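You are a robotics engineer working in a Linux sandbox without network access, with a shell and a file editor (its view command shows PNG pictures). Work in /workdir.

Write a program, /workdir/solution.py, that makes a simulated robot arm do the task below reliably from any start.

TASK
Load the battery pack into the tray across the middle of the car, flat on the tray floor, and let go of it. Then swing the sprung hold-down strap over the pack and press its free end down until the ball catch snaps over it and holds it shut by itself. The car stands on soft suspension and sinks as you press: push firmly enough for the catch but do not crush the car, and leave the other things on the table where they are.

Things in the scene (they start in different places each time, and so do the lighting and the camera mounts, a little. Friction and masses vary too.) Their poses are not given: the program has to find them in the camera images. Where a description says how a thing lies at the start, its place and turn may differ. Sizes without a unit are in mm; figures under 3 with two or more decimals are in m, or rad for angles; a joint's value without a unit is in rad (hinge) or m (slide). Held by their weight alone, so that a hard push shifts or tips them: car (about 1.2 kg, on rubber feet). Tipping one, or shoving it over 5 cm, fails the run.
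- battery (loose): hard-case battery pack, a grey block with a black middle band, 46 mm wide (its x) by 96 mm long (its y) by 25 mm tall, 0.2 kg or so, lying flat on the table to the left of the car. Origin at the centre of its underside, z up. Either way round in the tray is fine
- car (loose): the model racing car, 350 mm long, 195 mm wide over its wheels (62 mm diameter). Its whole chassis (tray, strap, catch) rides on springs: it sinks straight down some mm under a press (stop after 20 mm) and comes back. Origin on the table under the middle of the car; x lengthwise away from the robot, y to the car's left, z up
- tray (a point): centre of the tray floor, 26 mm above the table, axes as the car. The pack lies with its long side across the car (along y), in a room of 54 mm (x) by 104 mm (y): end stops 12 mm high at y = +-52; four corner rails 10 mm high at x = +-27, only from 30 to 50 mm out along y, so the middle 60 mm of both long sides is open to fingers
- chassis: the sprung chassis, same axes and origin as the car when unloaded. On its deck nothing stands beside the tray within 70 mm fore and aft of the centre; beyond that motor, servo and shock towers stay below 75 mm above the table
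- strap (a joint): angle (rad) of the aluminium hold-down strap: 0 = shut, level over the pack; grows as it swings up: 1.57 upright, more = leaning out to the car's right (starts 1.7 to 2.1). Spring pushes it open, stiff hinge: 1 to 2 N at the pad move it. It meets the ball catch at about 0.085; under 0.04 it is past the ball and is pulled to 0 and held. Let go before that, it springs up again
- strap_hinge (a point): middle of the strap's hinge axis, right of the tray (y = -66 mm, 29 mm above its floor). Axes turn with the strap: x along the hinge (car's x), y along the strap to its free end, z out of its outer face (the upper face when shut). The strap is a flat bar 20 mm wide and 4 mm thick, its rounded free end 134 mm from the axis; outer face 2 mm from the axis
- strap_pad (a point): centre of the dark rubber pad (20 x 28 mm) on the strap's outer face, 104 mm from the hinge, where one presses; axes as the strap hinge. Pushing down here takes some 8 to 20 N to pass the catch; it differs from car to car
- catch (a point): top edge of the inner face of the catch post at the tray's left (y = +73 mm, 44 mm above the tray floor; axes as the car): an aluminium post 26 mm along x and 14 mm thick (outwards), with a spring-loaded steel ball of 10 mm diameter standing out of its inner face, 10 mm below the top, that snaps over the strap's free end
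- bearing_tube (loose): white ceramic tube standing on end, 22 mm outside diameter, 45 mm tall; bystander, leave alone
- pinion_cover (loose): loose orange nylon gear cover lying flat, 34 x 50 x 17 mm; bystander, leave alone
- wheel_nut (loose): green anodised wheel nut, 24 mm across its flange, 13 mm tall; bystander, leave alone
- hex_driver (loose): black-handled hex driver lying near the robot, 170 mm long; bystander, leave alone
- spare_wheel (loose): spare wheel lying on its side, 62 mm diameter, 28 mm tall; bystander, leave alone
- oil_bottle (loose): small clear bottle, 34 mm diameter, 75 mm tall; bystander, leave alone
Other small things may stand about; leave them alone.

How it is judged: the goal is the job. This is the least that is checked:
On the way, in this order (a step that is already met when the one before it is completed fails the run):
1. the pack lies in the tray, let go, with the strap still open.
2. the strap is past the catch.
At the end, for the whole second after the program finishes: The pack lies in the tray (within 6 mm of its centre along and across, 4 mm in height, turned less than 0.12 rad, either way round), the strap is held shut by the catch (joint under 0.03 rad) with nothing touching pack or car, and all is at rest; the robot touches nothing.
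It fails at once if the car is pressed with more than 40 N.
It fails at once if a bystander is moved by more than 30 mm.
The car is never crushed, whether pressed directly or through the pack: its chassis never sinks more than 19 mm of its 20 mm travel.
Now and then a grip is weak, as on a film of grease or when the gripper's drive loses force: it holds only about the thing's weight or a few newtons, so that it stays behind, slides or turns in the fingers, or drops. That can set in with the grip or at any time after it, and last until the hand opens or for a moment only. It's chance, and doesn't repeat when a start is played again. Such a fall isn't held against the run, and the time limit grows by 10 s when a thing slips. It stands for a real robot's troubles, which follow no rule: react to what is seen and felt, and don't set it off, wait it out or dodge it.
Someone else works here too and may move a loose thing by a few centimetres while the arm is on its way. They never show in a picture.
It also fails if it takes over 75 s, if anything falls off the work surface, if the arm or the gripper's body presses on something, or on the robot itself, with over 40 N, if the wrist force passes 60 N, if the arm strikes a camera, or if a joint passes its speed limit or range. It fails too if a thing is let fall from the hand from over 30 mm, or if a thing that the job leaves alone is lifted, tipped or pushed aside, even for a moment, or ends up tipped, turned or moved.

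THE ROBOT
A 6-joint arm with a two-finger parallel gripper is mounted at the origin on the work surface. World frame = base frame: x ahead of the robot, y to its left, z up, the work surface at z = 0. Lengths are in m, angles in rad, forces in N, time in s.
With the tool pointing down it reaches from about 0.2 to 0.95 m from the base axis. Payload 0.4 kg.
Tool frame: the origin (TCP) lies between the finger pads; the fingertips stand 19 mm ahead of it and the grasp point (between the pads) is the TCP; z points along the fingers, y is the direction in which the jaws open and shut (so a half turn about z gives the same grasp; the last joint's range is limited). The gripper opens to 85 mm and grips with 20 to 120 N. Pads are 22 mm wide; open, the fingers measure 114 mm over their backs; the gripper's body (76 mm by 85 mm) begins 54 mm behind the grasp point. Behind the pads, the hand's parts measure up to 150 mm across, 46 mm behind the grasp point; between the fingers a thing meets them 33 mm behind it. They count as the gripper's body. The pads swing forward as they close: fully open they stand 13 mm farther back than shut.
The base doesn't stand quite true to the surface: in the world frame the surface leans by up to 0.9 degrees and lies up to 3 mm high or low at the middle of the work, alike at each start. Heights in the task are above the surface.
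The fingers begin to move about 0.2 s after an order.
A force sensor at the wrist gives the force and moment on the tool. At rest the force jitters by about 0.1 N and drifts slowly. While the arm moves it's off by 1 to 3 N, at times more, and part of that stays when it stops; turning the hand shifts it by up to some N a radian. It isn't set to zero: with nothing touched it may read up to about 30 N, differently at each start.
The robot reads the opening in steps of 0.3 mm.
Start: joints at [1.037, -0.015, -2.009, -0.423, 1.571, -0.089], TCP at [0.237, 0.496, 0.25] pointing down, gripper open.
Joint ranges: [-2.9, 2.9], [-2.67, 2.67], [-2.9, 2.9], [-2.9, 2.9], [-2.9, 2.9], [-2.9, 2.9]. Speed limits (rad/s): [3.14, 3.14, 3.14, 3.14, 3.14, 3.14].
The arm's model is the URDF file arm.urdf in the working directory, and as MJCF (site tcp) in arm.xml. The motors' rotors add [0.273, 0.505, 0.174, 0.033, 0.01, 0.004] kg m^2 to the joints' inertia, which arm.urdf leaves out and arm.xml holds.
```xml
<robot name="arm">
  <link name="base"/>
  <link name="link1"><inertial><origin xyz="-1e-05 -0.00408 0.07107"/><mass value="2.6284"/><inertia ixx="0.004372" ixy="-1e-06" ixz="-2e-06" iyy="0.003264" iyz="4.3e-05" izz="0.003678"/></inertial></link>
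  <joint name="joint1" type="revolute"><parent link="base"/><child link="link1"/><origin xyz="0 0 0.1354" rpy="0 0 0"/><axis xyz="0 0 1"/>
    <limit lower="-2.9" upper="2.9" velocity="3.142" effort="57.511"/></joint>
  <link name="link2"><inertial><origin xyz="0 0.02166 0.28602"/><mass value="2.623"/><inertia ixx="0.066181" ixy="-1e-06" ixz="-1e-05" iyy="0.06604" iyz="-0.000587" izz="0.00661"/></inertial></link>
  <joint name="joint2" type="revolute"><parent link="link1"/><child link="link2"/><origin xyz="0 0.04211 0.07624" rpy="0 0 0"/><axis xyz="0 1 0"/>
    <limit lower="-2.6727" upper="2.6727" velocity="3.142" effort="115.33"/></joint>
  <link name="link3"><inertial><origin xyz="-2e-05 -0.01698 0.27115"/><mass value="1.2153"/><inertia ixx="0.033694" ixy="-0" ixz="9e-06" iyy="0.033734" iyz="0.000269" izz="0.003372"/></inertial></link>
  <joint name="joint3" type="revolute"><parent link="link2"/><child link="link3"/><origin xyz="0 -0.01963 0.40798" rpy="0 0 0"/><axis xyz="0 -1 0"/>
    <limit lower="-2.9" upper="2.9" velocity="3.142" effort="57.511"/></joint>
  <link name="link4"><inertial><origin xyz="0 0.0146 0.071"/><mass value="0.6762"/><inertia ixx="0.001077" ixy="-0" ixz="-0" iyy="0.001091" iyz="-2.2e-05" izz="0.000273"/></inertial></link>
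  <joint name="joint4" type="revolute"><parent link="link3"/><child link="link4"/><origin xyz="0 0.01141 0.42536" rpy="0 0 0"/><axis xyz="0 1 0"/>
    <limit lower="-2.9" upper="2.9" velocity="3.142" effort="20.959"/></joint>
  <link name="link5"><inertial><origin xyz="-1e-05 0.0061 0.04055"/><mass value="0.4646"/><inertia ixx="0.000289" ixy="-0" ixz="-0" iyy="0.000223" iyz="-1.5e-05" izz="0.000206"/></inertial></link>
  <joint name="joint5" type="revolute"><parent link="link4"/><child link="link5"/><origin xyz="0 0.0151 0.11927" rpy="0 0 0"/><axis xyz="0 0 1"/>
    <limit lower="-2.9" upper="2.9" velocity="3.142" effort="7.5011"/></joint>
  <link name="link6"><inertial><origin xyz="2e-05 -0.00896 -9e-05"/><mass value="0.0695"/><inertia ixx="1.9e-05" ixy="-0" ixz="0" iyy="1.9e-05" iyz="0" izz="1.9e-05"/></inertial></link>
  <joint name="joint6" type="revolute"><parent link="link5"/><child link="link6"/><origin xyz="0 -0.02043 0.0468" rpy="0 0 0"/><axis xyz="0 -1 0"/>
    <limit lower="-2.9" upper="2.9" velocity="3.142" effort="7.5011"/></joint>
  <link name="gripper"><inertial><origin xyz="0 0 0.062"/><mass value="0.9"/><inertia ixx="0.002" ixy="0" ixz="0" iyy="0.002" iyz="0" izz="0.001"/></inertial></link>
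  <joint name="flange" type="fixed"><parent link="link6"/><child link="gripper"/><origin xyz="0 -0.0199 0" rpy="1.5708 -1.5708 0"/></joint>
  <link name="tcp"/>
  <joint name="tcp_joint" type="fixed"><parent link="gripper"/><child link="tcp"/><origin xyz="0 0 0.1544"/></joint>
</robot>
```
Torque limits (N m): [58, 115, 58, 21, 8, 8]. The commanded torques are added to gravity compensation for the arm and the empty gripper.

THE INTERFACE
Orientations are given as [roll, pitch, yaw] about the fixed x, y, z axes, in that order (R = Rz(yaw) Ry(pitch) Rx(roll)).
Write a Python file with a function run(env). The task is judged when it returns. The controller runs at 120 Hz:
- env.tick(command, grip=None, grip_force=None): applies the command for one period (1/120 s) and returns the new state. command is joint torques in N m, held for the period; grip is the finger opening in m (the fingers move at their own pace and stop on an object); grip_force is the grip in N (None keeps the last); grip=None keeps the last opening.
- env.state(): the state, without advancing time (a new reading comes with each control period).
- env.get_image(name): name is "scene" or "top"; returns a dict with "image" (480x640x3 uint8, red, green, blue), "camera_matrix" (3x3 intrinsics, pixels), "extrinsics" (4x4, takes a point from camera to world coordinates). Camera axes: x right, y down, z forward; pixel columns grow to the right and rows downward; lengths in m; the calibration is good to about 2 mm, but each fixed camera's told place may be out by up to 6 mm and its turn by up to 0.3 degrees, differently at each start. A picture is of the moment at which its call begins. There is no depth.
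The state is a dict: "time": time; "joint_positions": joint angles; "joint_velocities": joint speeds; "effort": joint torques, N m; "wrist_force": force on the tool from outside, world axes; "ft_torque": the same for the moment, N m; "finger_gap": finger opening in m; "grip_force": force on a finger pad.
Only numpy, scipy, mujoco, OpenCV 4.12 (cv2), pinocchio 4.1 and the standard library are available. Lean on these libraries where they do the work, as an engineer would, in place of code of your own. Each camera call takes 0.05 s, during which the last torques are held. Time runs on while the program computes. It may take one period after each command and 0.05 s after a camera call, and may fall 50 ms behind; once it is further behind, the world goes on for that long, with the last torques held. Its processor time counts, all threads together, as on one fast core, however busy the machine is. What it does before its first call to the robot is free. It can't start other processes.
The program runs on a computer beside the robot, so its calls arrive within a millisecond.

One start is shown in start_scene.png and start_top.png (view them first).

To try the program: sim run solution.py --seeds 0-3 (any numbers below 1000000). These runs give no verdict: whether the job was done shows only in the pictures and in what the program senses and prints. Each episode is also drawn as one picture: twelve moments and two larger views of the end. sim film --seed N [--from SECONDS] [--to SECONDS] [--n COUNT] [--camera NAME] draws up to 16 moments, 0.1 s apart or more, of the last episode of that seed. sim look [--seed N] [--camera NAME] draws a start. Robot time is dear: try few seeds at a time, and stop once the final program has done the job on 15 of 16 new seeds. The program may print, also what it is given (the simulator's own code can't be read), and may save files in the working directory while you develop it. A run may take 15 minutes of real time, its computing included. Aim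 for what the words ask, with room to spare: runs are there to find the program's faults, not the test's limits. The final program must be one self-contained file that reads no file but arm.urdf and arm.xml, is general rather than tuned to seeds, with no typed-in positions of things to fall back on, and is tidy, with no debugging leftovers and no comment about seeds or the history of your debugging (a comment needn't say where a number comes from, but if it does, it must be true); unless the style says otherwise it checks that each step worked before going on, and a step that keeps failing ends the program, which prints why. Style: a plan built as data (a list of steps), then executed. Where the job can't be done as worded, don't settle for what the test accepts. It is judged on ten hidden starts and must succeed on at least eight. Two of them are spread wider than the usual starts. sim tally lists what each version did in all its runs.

View /workdir/start_scene.png

View /workdir/start_top.png

```bash
cd /workdir; ls -la; cat arm.xml; sim --help; sim run --help; sim look --help; sim film --help; nproc
```

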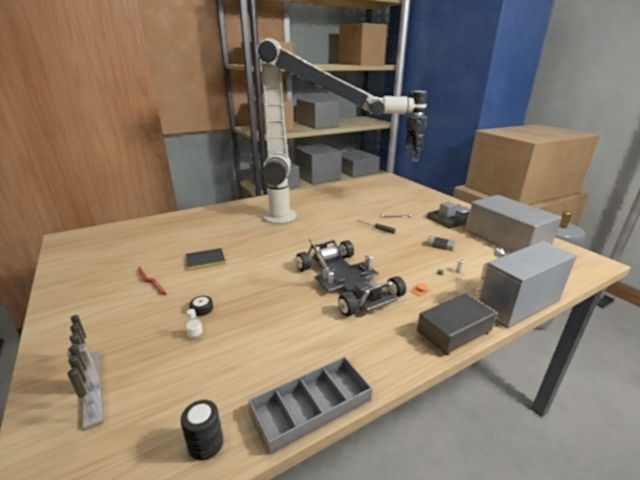

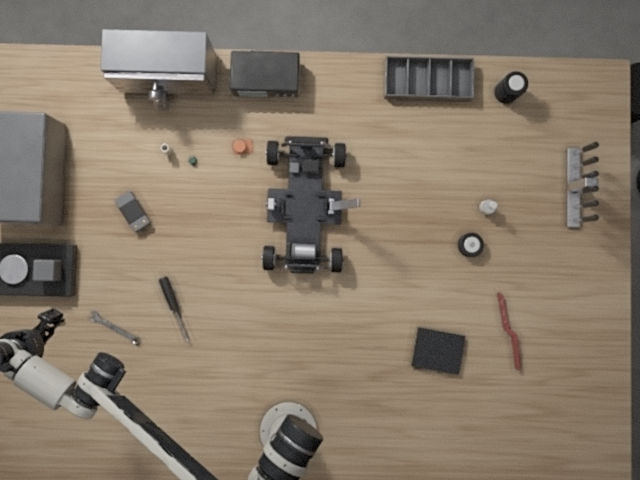

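```text
total 800
drwxr-xr-x  3 agent agent   4096 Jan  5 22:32 .
drwxr-xr-x 23 root  root    4096 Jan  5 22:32 ..
-rw-r--r--  1 agent agent   3029 Jan  1  1970 arm.urdf
-rw-r--r--  1 agent agent   2070 Jan  1  1970 arm.xml
drwxr-xr-x  2 agent agent   4096 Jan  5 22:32 pics
-rw-r--r--  1 agent agent 395676 Jan  1  1970 start_scene.png
-rw-r--r--  1 agent agent 397637 Jan  1  1970 start_top.png
<mujoco model="arm">
  <compiler angle="radian" eulerseq="XYZ"/>
  <worldbody>
    <body name="link1" pos="0 0 0.1354" euler="0 0 0">
      <joint name="joint1" axis="0 0 1" range="-2.9 2.9" armature="0.273"/>
      <inertial pos="-1e-05 -0.00408 0.07107" mass="2.6284" fullinertia="0.004372 0.003264 0.003678 -1e-06 -2e-06 4.3e-05"/>
      <body name="link2" pos="0 0.04211 0.07624" euler="0 0 0">
        <joint name="joint2" axis="0 1 0" range="-2.6727 2.6727" armature="0.505"/>
        <inertial pos="0 0.02166 0.28602" mass="2.623" fullinertia="0.066181 0.06604 0.00661 -1e-06 -1e-05 -0.000587"/>
        <body name="link3" pos="0 -0.01963 0.40798" euler="0 0 0">
          <joint name="joint3" axis="0 -1 0" range="-2.9 2.9" armature="0.174"/>
          <inertial pos="-2e-05 -0.01698 0.27115" mass="1.2153" fullinertia="0.033694 0.033734 0.003372 -0 9e-06 0.000269"/>
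          <body name="link4" pos="0 0.01141 0.42536" euler="0 0 0">
            <joint name="joint4" axis="0 1 0" range="-2.9 2.9" armature="0.0328"/>
            <inertial pos="0 0.0146 0.071" mass="0.6762" fullinertia="0.001077 0.001091 0.000273 -0 -0 -2.2e-05"/>
            <body name="link5" pos="0 0.0151 0.11927" euler="0 0 0">
              <joint name="joint5" axis="0 0 1" range="-2.9 2.9" armature="0.0101"/>
              <inertial pos="-1e-05 0.0061 0.04055" mass="0.4646" fullinertia="0.000289 0.000223 0.000206 -0 -0 -1.5e-05"/>
              <body name="link6" pos="0 -0.02043 0.0468" euler="0 0 0">
                <joint name="joint6" axis="0 -1 0" range="-2.9 2.9" armature="0.00369"/>
                <inertial pos="2e-05 -0.00896 -9e-05" mass="0.0695" fullinertia="1.9e-05 1.9e-05 1.9e-05 -0 0 0"/>
                <body name="gripper" pos="0 -0.0199 0" euler="1.5708 -1.5708 0">
                  <inertial pos="0 0 0.062" mass="0.9" diaginertia="0.002 0.002 0.001"/>
                  <site name="tcp" pos="0 0 0.1544"/>
                </body>
              </body>
            </body>
          </body>
        </body>
      </body>
    </body>
  </worldbody>
</mujoco>usage: sim [-h] {run,look,film,tally} ...

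positional arguments:
  {run,look,film,tally}

options:
  -h, --help            show this help message and exit
usage: sim run [-h] [--seeds SEEDS] [--film] program

positional arguments:
  program

options:
  -h, --help     show this help message and exit
  --seeds SEEDS
  --film
usage: sim look [-h] [--seed SEED] [--camera CAMERA]

options:
  -h, --help       show this help message and exit
  --seed SEED
  --camera CAMERA
usage: sim film [-h] [--seed SEED] [--from START] [--to STOP] [--n N]
                [--camera CAMERA]

options:
  -h, --help       show this help message and exit
  --seed SEED
  --from START
  --to STOP
  --n N
  --camera CAMERA
4
```

```bash
cd /workdir; mkdir -p dev data; cat > dev/grab.py <<'E'
import numpy as np, pickle, time, os
def run(env):
    d={}
    for n in ("top","scene"):
        d[n]=[env.get_image(n) for _ in range(3)]
    d['s']=env.state()
    k=int(abs(d['top'][0]['extrinsics'][0,3])*1e7)
    pickle.dump(d,open(f'/workdir/data/g_{k}.pkl','wb'))
    np.set_printoptions(precision=4,suppress=True)
    print(k,d['s'])
    for n in ("top","scene"): print(d[n][0]['camera_matrix'],d[n][0]['extrinsics'], d[n][0].keys())
E
time sim run dev/grab.py --seeds 0-3; ls data pics; sim look --seed 5 --camera top; sim tally
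```

```text
seed 0: ran (1.6 s)
  peaks (forces smoothed over 0.04 s; joint_speed as a share of its limit): {'wrist_N': 0.93, 'joint_speed': 0.03}
  printed:
    4516133 {'time': 0.3, 'joint_positions': array([ 1.0385, -0.0133, -2.0122, -0.419 ,  1.5737, -0.0892]), 'joint_velocities': array([-0.    ,  0.001 , -0.0003, -0.0003, -0.0003,  0.0001]), 'effort': array([ -0.2012, -13.3485,  13.8339,  -2.6727,   0.0704,  -0.0107]), 'wrist_force': array([ 2.621 ,  5.322 , -8.0586]), 'ft_torque': array([ 0.1362, -0.1551, -0.0619]), 'grip_force': 0.0, 'finger_gap': 0.08534599999999999}
    [[605.7218   0.     311.8998]
     [  0.     605.7218 227.9733]
     [  0.       0.       1.    ]] [[-0.0073 -0.999   0.0449  0.4516]
     [-1.      0.0074 -0.     -0.0562]
     [-0.0003 -0.0449 -0.999   1.4999]
     [ 0.      0.      0.      1.    ]] dict_keys(['image', 'camera_matrix', 'extrinsics'])
    [[357.6158   0.     326.9004]
     [  0.     357.6158 244.6204]
     [  0.       0.       1.    ]] [[ 0.544   0.3899 -0.743   1.2895]
     [ 0.839  -0.2553  0.4804 -0.5512]
     [-0.0024 -0.8847 -0.4661  0.6064]
     [ 0.      0.      0.      1.    ]] dict_keys(['image', 'camera_matrix', 'extrinsics'])
seed 1: ran (1.6 s)
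  peaks (forces smoothed over 0.04 s; joint_speed as a share of its limit): {'wrist_N': 0.93, 'joint_speed': 0.03}
  printed:
    4344097 {'time': 0.3, 'joint_positions': array([ 1.0385, -0.0133, -2.0122, -0.419 ,  1.5737, -0.0892]), 'joint_velocities': array([-0.001 ,  0.0005,  0.0008, -0.0001,  0.0003,  0.0001]), 'effort': array([ -0.1483, -13.3124,  13.7739,  -2.8317,  -0.0042,  -0.0645]), 'wrist_force': array([ 0.7847, -4.7115, -1.5246]), 'ft_torque': array([-0.0433,  0.0214, -0.0708]), 'grip_force': 0.0, 'finger_gap': 0.08534599999999999}
    [[605.7218   0.     311.8998]
     [  0.     605.7218 227.9733]
     [  0.       0.       1.    ]] [[-0.0202 -0.9984  0.053   0.4344]
     [-0.9998  0.0204  0.0034 -0.0457]
     [-0.0045 -0.0529 -0.9986  1.5212]
     [ 0.      0.      0.      1.    ]] dict_keys(['image', 'camera_matrix', 'extrinsics'])
    [[357.6158   0.     326.9004]
     [  0.     357.6158 244.6204]
     [  0.       0.       1.    ]] [[ 0.5623  0.3612 -0.7438  1.2918]
     [ 0.8269 -0.243   0.5071 -0.5725]
     [ 0.0024 -0.9003 -0.4353  0.5679]
     [ 0.      0.      0.      1.    ]] dict_keys(['image', 'camera_matrix', 'extrinsics'])
seed 2: ran (1.6 s)
  peaks (forces smoothed over 0.04 s; joint_speed as a share of its limit): {'wrist_N': 0.93, 'joint_speed': 0.03}
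  printed:
    4459139 {'time': 0.3, 'joint_positions': array([ 1.0385, -0.0133, -2.0122, -0.419 ,  1.5737, -0.0892]), 'joint_velocities': array([ 0.0005,  0.0001,  0.0003, -0.0004, -0.0006, -0.    ]), 'effort': array([ -0.2363, -13.3103,  13.7387,  -2.7527,  -0.0204,  -0.022 ]), 'wrist_force': array([-0.2761, -1.995 , -7.2072]), 'ft_torque': array([ 0.0882,  0.0934, -0.041 ]), 'grip_force': 0.0, 'finger_gap': 0.08534599999999999}
    [[605.7218   0.     311.8998]
     [  0.     605.7218 227.9733]
     [  0.       0.       1.    ]] [[ 0.0149 -0.9986  0.0501  0.4459]
     [-0.9997 -0.0158 -0.0183 -0.0287]
     [ 0.0191 -0.0498 -0.9986  1.5264]
     [ 0.      0.      0.      1.    ]] dict_keys(['image', 'camera_matrix', 'extrinsics'])
    [[357.6158   0.     326.9004]
     [  0.     357.6158 244.6204]
     [  0.       0.       1.    ]] [[ 0.5359  0.3773 -0.7553  1.3086]
     [ 0.8439 -0.2681  0.4648 -0.545 ]
     [-0.0271 -0.8864 -0.4621  0.5919]
     [ 0.      0.      0.      1.    ]] dict_keys(['image', 'camera_matrix', 'extrinsics'])
seed 3: ran (1.6 s)
  peaks (forces smoothed over 0.04 s; joint_speed as a share of its limit): {'wrist_N': 0.93, 'joint_speed': 0.03}
  printed:
    4589551 {'time': 0.3, 'joint_positions': array([ 1.0385, -0.0133, -2.0122, -0.419 ,  1.5737, -0.0892]), 'joint_velocities': array([-0.0006,  0.0006, -0.0001,  0.    ,  0.0007, -0.0006]), 'effort': array([ -0.1587, -13.3673,  13.8738,  -2.7896,   0.0204,   0.0546]), 'wrist_force': array([2.3769, 0.5611, 0.9873]), 'ft_torque': array([ 0.0234, -0.0382, -0.0191]), 'grip_force': 0.0, 'finger_gap': 0.08534599999999999}
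    [[605.7218   0.     311.8998]
     [  0.     605.7218 227.9733]
     [  0.       0.       1.    ]] [[ 0.0233 -0.9994  0.0244  0.459 ]
     [-0.9997 -0.0231  0.0097 -0.0455]
     [-0.0091 -0.0247 -0.9997  1.5271]
     [ 0.      0.      0.      1.    ]] dict_keys(['image', 'camera_matrix', 'extrinsics'])
    [[357.6158   0.     326.9004]
     [  0.     357.6158 244.6204]
     [  0.       0.       1.    ]] [[ 0.541   0.3839 -0.7483  1.3079]
     [ 0.8409 -0.2595  0.4748 -0.5605]
     [-0.0119 -0.8861 -0.4633  0.5931]
     [ 0.      0.      0.      1.    ]] dict_keys(['image', 'camera_matrix', 'extrinsics'])
4 run
data:
g_4344097.pkl
g_4459139.pkl
g_4516133.pkl
g_4589551.pkl

pics:
picture: /workdir/pics/look_1.png
version 1, dev/grab.py: 4 runs, on seeds 0-3; peak wrist force 1 N, highest fall 0 mm, largest shift of a thing to be left alone 0 mm
The program as it stands hasn't run.

real	0m5.855s
user	0m0.030s
sys	0m0.000s
```

```bash
cd /workdir; cat > dev/zoom.py <<'E'
import pickle,glob,cv2,numpy as np
fs=sorted(glob.glob('data/g_*.pkl'))
T=[];S=[];F=[]
for f in fs:
    d=pickle.load(open(f,'rb'))
    t=np.mean([i['image'] for i in d['top']],0).astype(np.uint8)[...,::-1]
    s=np.mean([i['image'] for i in d['scene']],0).astype(np.uint8)[...,::-1]
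    print(np.std(d['top'][0]['image'].astype(float)-d['top'][1]['image'])/1.41)
    F.append(t)
    T.append(cv2.resize(t[110:300,220:410],None,fx=4,fy=4,interpolation=cv2.INTER_CUBIC))
    S.append(cv2.resize(s[200:340,270:480],None,fx=4,fy=4,interpolation=cv2.INTER_CUBIC))
g=lambda L:np.vstack([np.hstack(L[:2]),np.hstack(L[2:4])])
cv2.imwrite('pics/zt.png',g(T));cv2.imwrite('pics/zs.png',g(S));cv2.imwrite('pics/zf.png',g(F))
E
python3 dev/zoom.py
```

View /workdir/pics/zt.png

View /workdir/pics/zs.png

View /workdir/pics/zf.png

```text
1.8715115793700958
2.605968900134228
1.9207854550929744
1.9818292373758521
```

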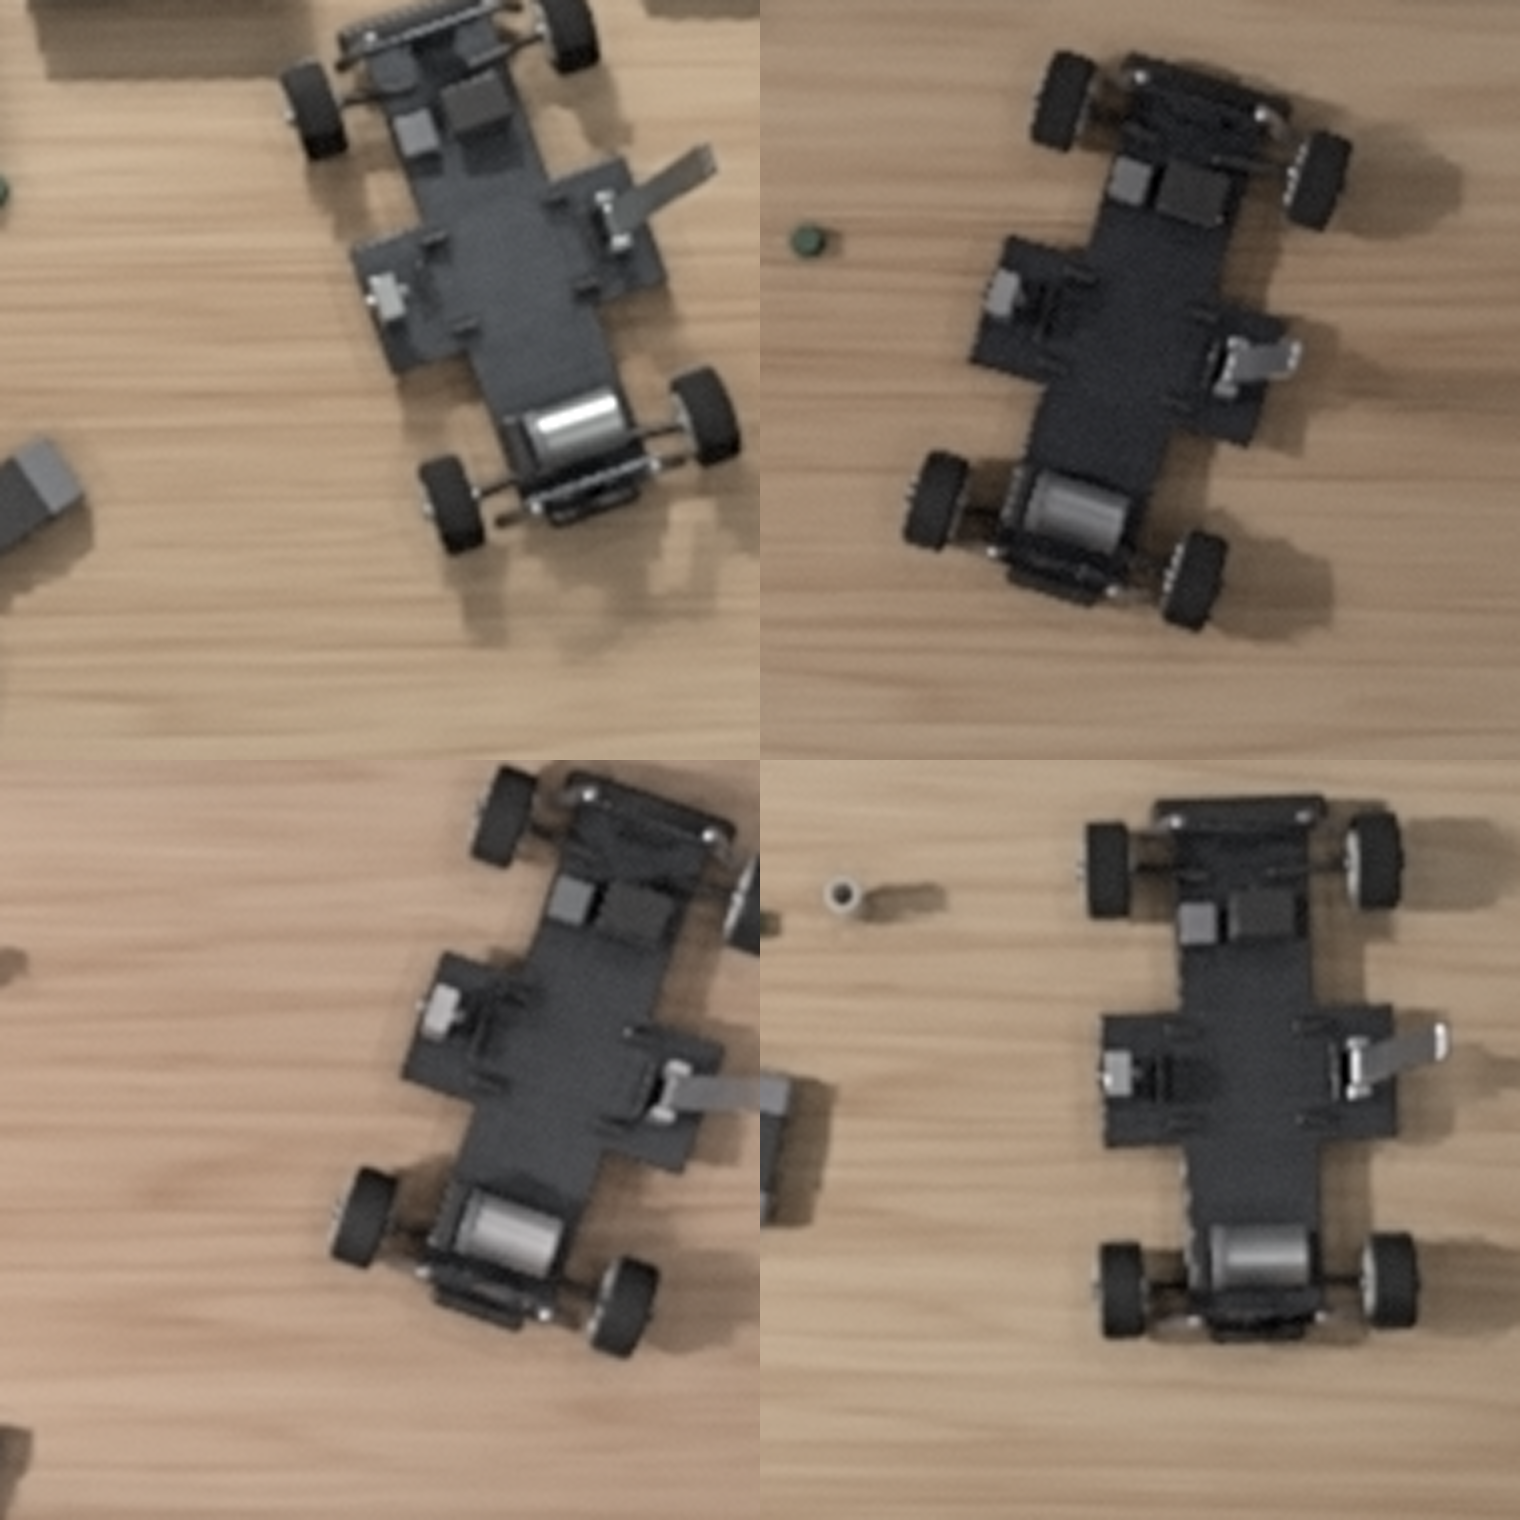

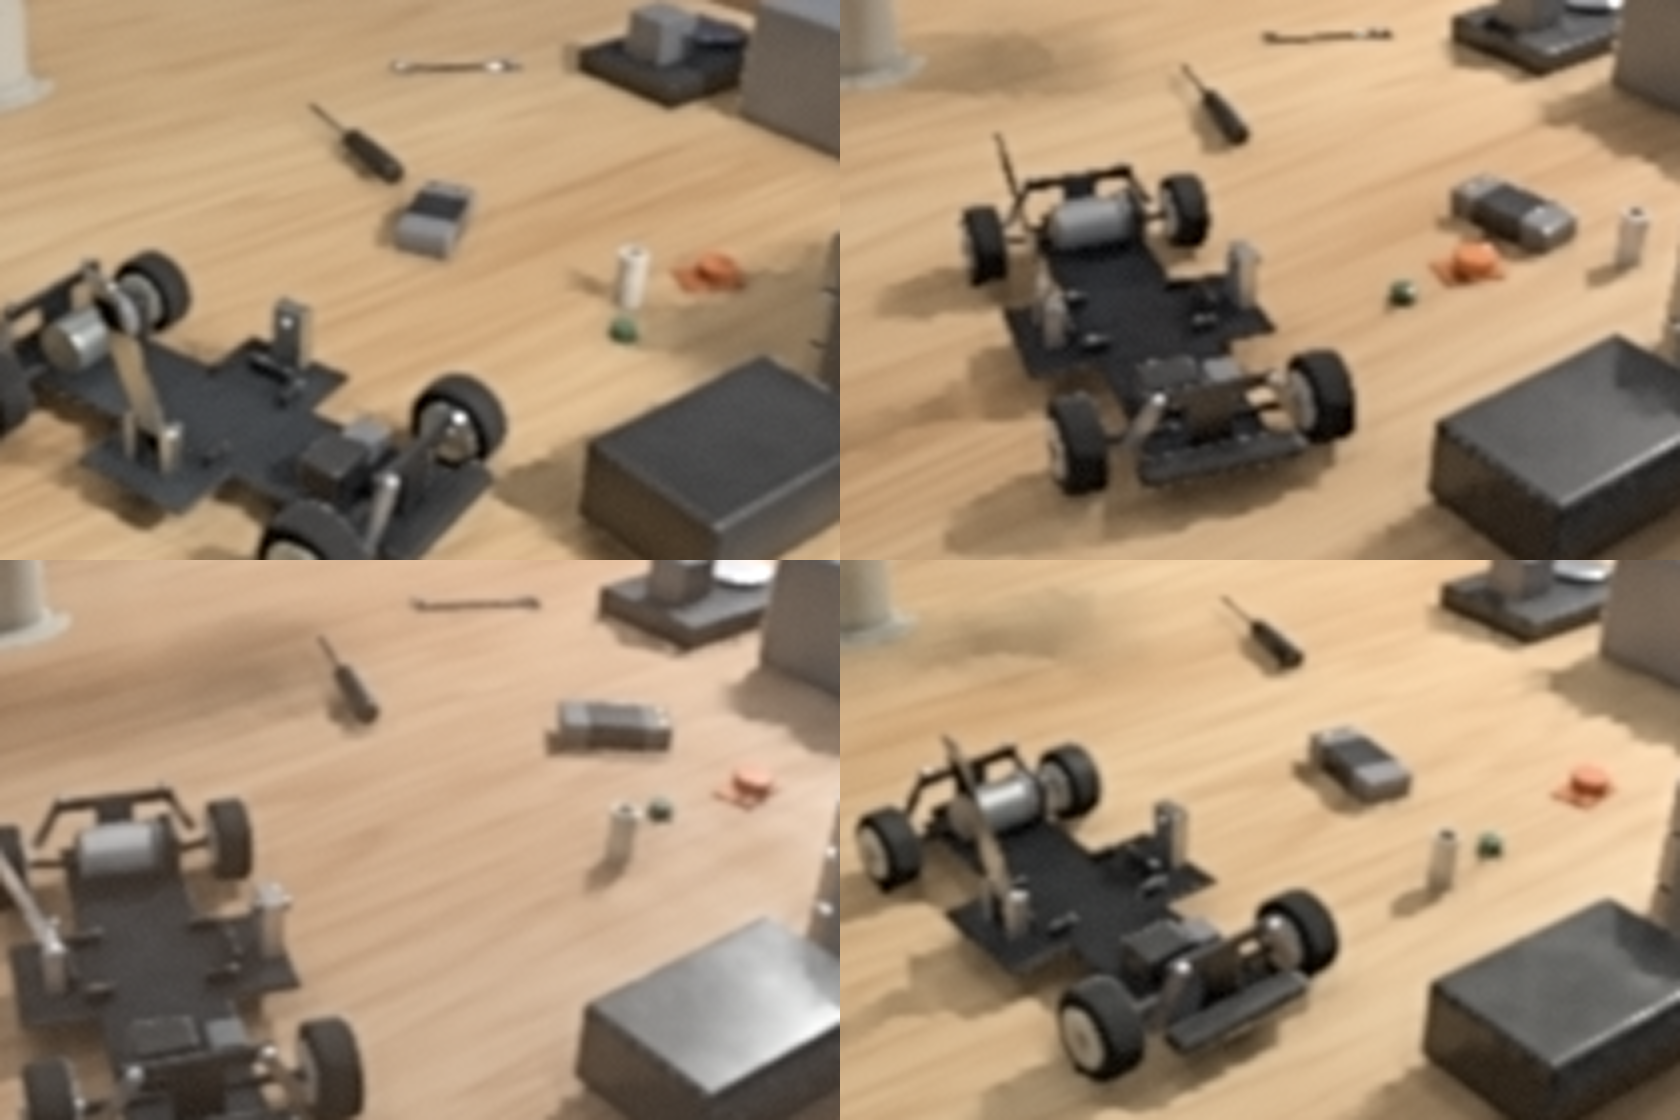

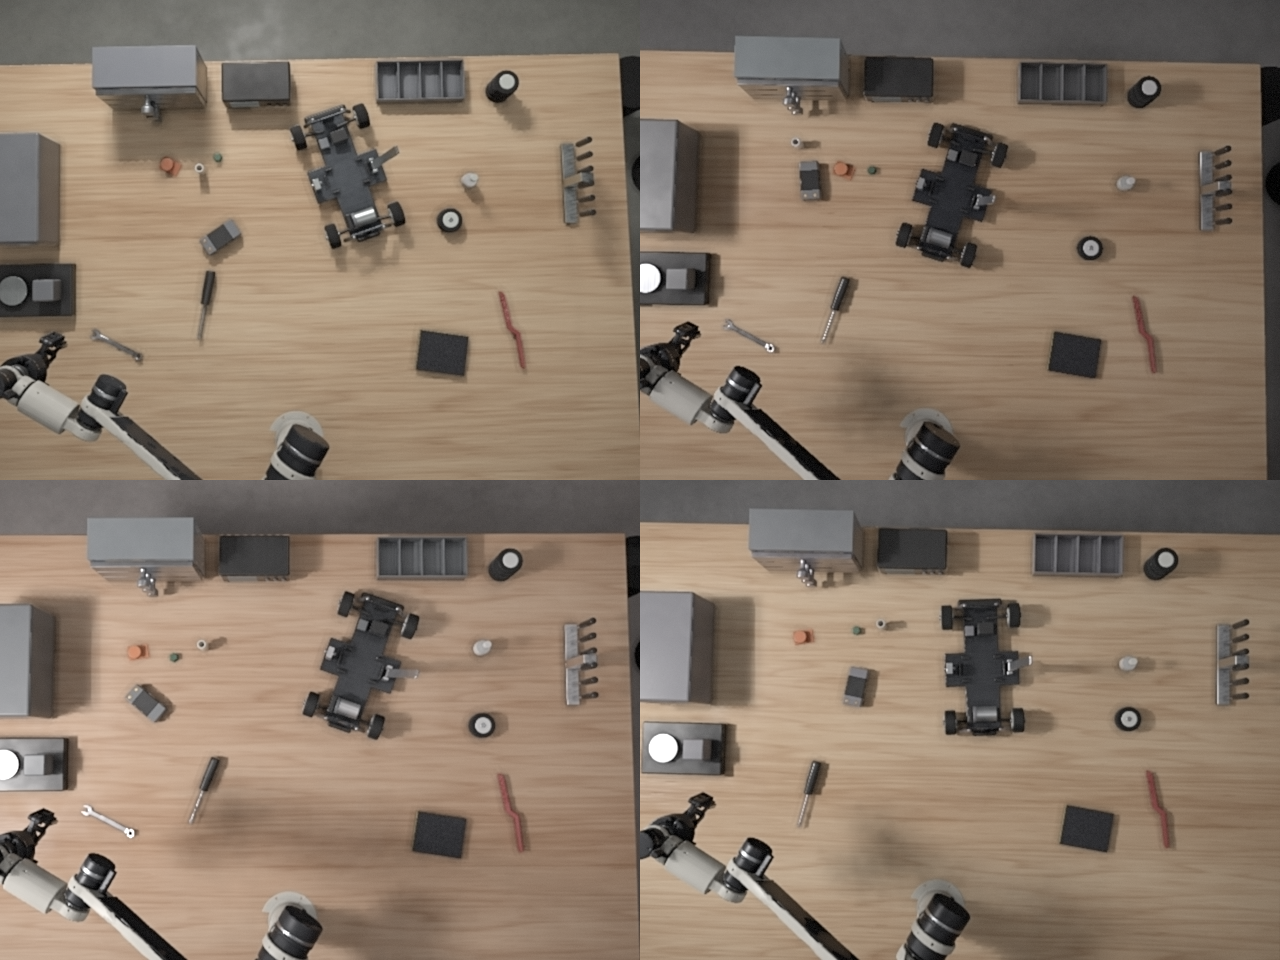

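```bash
cd /workdir; cat > dev/core.py <<'E'
import cv2
import mujoco
import numpy as np
from scipy.spatial.transform import Rotation

DT = 1 / 120
def rot(v): return cv2.Rodrigues(np.asarray(v, float))[0]
def rotvec(R): return Rotation.from_matrix(R).as_rotvec()
def down(yaw): return rot([0,0,yaw]) @ np.diag([1.,-1,-1])

class Arm:
    KP = np.array([1200., 1500, 900, 160, 50, 8])
    KD = np.array([55., 70, 36, 5.5, 1.4, 0.22])
    def __init__(self, env):
        self.env = env
        self.m = mujoco.MjModel.from_xml_path('arm.xml'); self.d = mujoco.MjData(self.m)
        self.s = env.state()
        self.qd = self.s['joint_positions'].copy(); self.vd = np.zeros(6)
        self.p, self.R = self.fk(self.qd)
        self.I = np.zeros(6); self.grip=0.085; self.gf=40
        self.log=[]
    def fk(self, q):
        self.d.qpos[:] = q; mujoco.mj_kinematics(self.m, self.d)
        return self.d.site_xpos[0].copy(), self.d.site_xmat[0].reshape(3,3).copy()
    def jac(self):
        mujoco.mj_comPos(self.m, self.d); J=np.zeros((6,6)); mujoco.mj_jacSite(self.m,self.d,J[:3],J[3:],0); return J
    def ik(self,p,R,q,n=2):
        for _ in range(n):
            p0,R0=self.fk(q); e=np.r_[p-p0,rotvec(R@R0.T)]
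            dq=np.linalg.solve(self.jac(),e); q=q+dq/max(1,abs(dq).max()/.3)
        return q
    def step(self,p,R):
        q=self.ik(p,R,self.qd); v=(q-self.qd)/DT; a=(v-self.vd)/DT
        d=self.d; d.qpos[:]=q; d.qvel[:]=v; d.qacc[:]=a; self.m.opt.gravity[:]=0
        mujoco.mj_inverse(self.m,d)
        e=self.qd-self.s['joint_positions']
        self.I+=self.KP*e*DT*4
        tau=d.qfrc_inverse+self.KP*e+self.KD*(self.vd-self.s['joint_velocities'])+self.I
        self.qd,self.vd,self.p,self.R=q,v,p,R
        self.s=s=self.env.tick(tau,self.grip,self.gf)
        self.log.append(np.r_[s['time'],q,s['joint_positions'],s['joint_velocities'],tau,s['wrist_force'],s['ft_torque'],p,self.fk(s['joint_positions'])[0],s['finger_gap'],s['grip_force'],v])
    def move(self,p,R,T):
        p0,R0=self.p,self.R; w=rotvec(R@R0.T); n=int(T/DT); p=np.array(p)
        for i in range(1,n+1):
            u=i/n; u=u**3*(10-15*u+6*u*u)
            self.step(p0+(p-p0)*u,rot(w*u)@R0)
    def hold(self,T):
        for i in range(int(T/DT)): self.step(self.p,self.R)
E
cat dev/core.py > dev/t1.py; cat >> dev/t1.py <<'E'
import pickle
def run(env):
    a=Arm(env); shots=[]
    def shot():
        o={'q':a.s['joint_positions'],'tcp':a.fk(a.s['joint_positions']),'gap':a.s['finger_gap']}
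        for n in('top','scene'): o[n]=env.get_image(n); a.hold(.05)
        shots.append(o)
    shot(); print(a.R)
    k=int(abs(shots[0]['top']['extrinsics'][0,3])*1e7)
    yaw=np.arctan2(a.R[1,0],a.R[0,0]); print(yaw)
    y=np.pi/2*np.sign(np.sin(yaw))
    try:
        a.grip=0.04
        a.move([.45,.2,.12],rot([-1.,0,0])@down(y),2); a.hold(.4); shot()
        a.grip=0.0;a.hold(1); shot()
        a.grip=0.085;a.hold(1.2); shot()
        a.move([.45,.2,.12],down(y),1.2); a.hold(.4); shot()
        a.move([.55,.35,.12],down(y),1); a.hold(.4); shot()
        a.grip=0.0
        a.move([.55,-.05,.26],down(y),1.5); a.hold(.4); shot()
        a.move([.55,-.05,.23],down(y),2); a.hold(.4)
        a.move([.4,-.25,.2],rot([-1.,0,0])@down(y),2); a.hold(.4); shot()
    finally:
        pickle.dump((shots,np.array(a.log)),open(f'data/t1_{k}.pkl','wb'))
E
sim run dev/t1.py --seeds 4; python3 -c "import matplotlib; print(matplotlib.__version__)"
```

```text
seed 4: ran (17.2 s)
  peaks (forces smoothed over 0.04 s; joint_speed as a share of its limit): {'wrist_N': 6.09, 'joint_speed': 0.44}
  printed:
    [[ 0.42870305  0.90341661 -0.00722049]
     [ 0.90340014 -0.4287479  -0.00658999]
     [-0.00904928 -0.00369784 -0.99995222]]
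    1.1277201743988483
seed 4 drawn, picture: /workdir/pics/film_5_4.png
1 run
Traceback (most recent call last):
  File "<string>", line 1, in <module>
    import matplotlib; print(matplotlib.__version__)
    ^^^^^^^^^^^^^^^^^
ModuleNotFoundError: No module named 'matplotlib'
```

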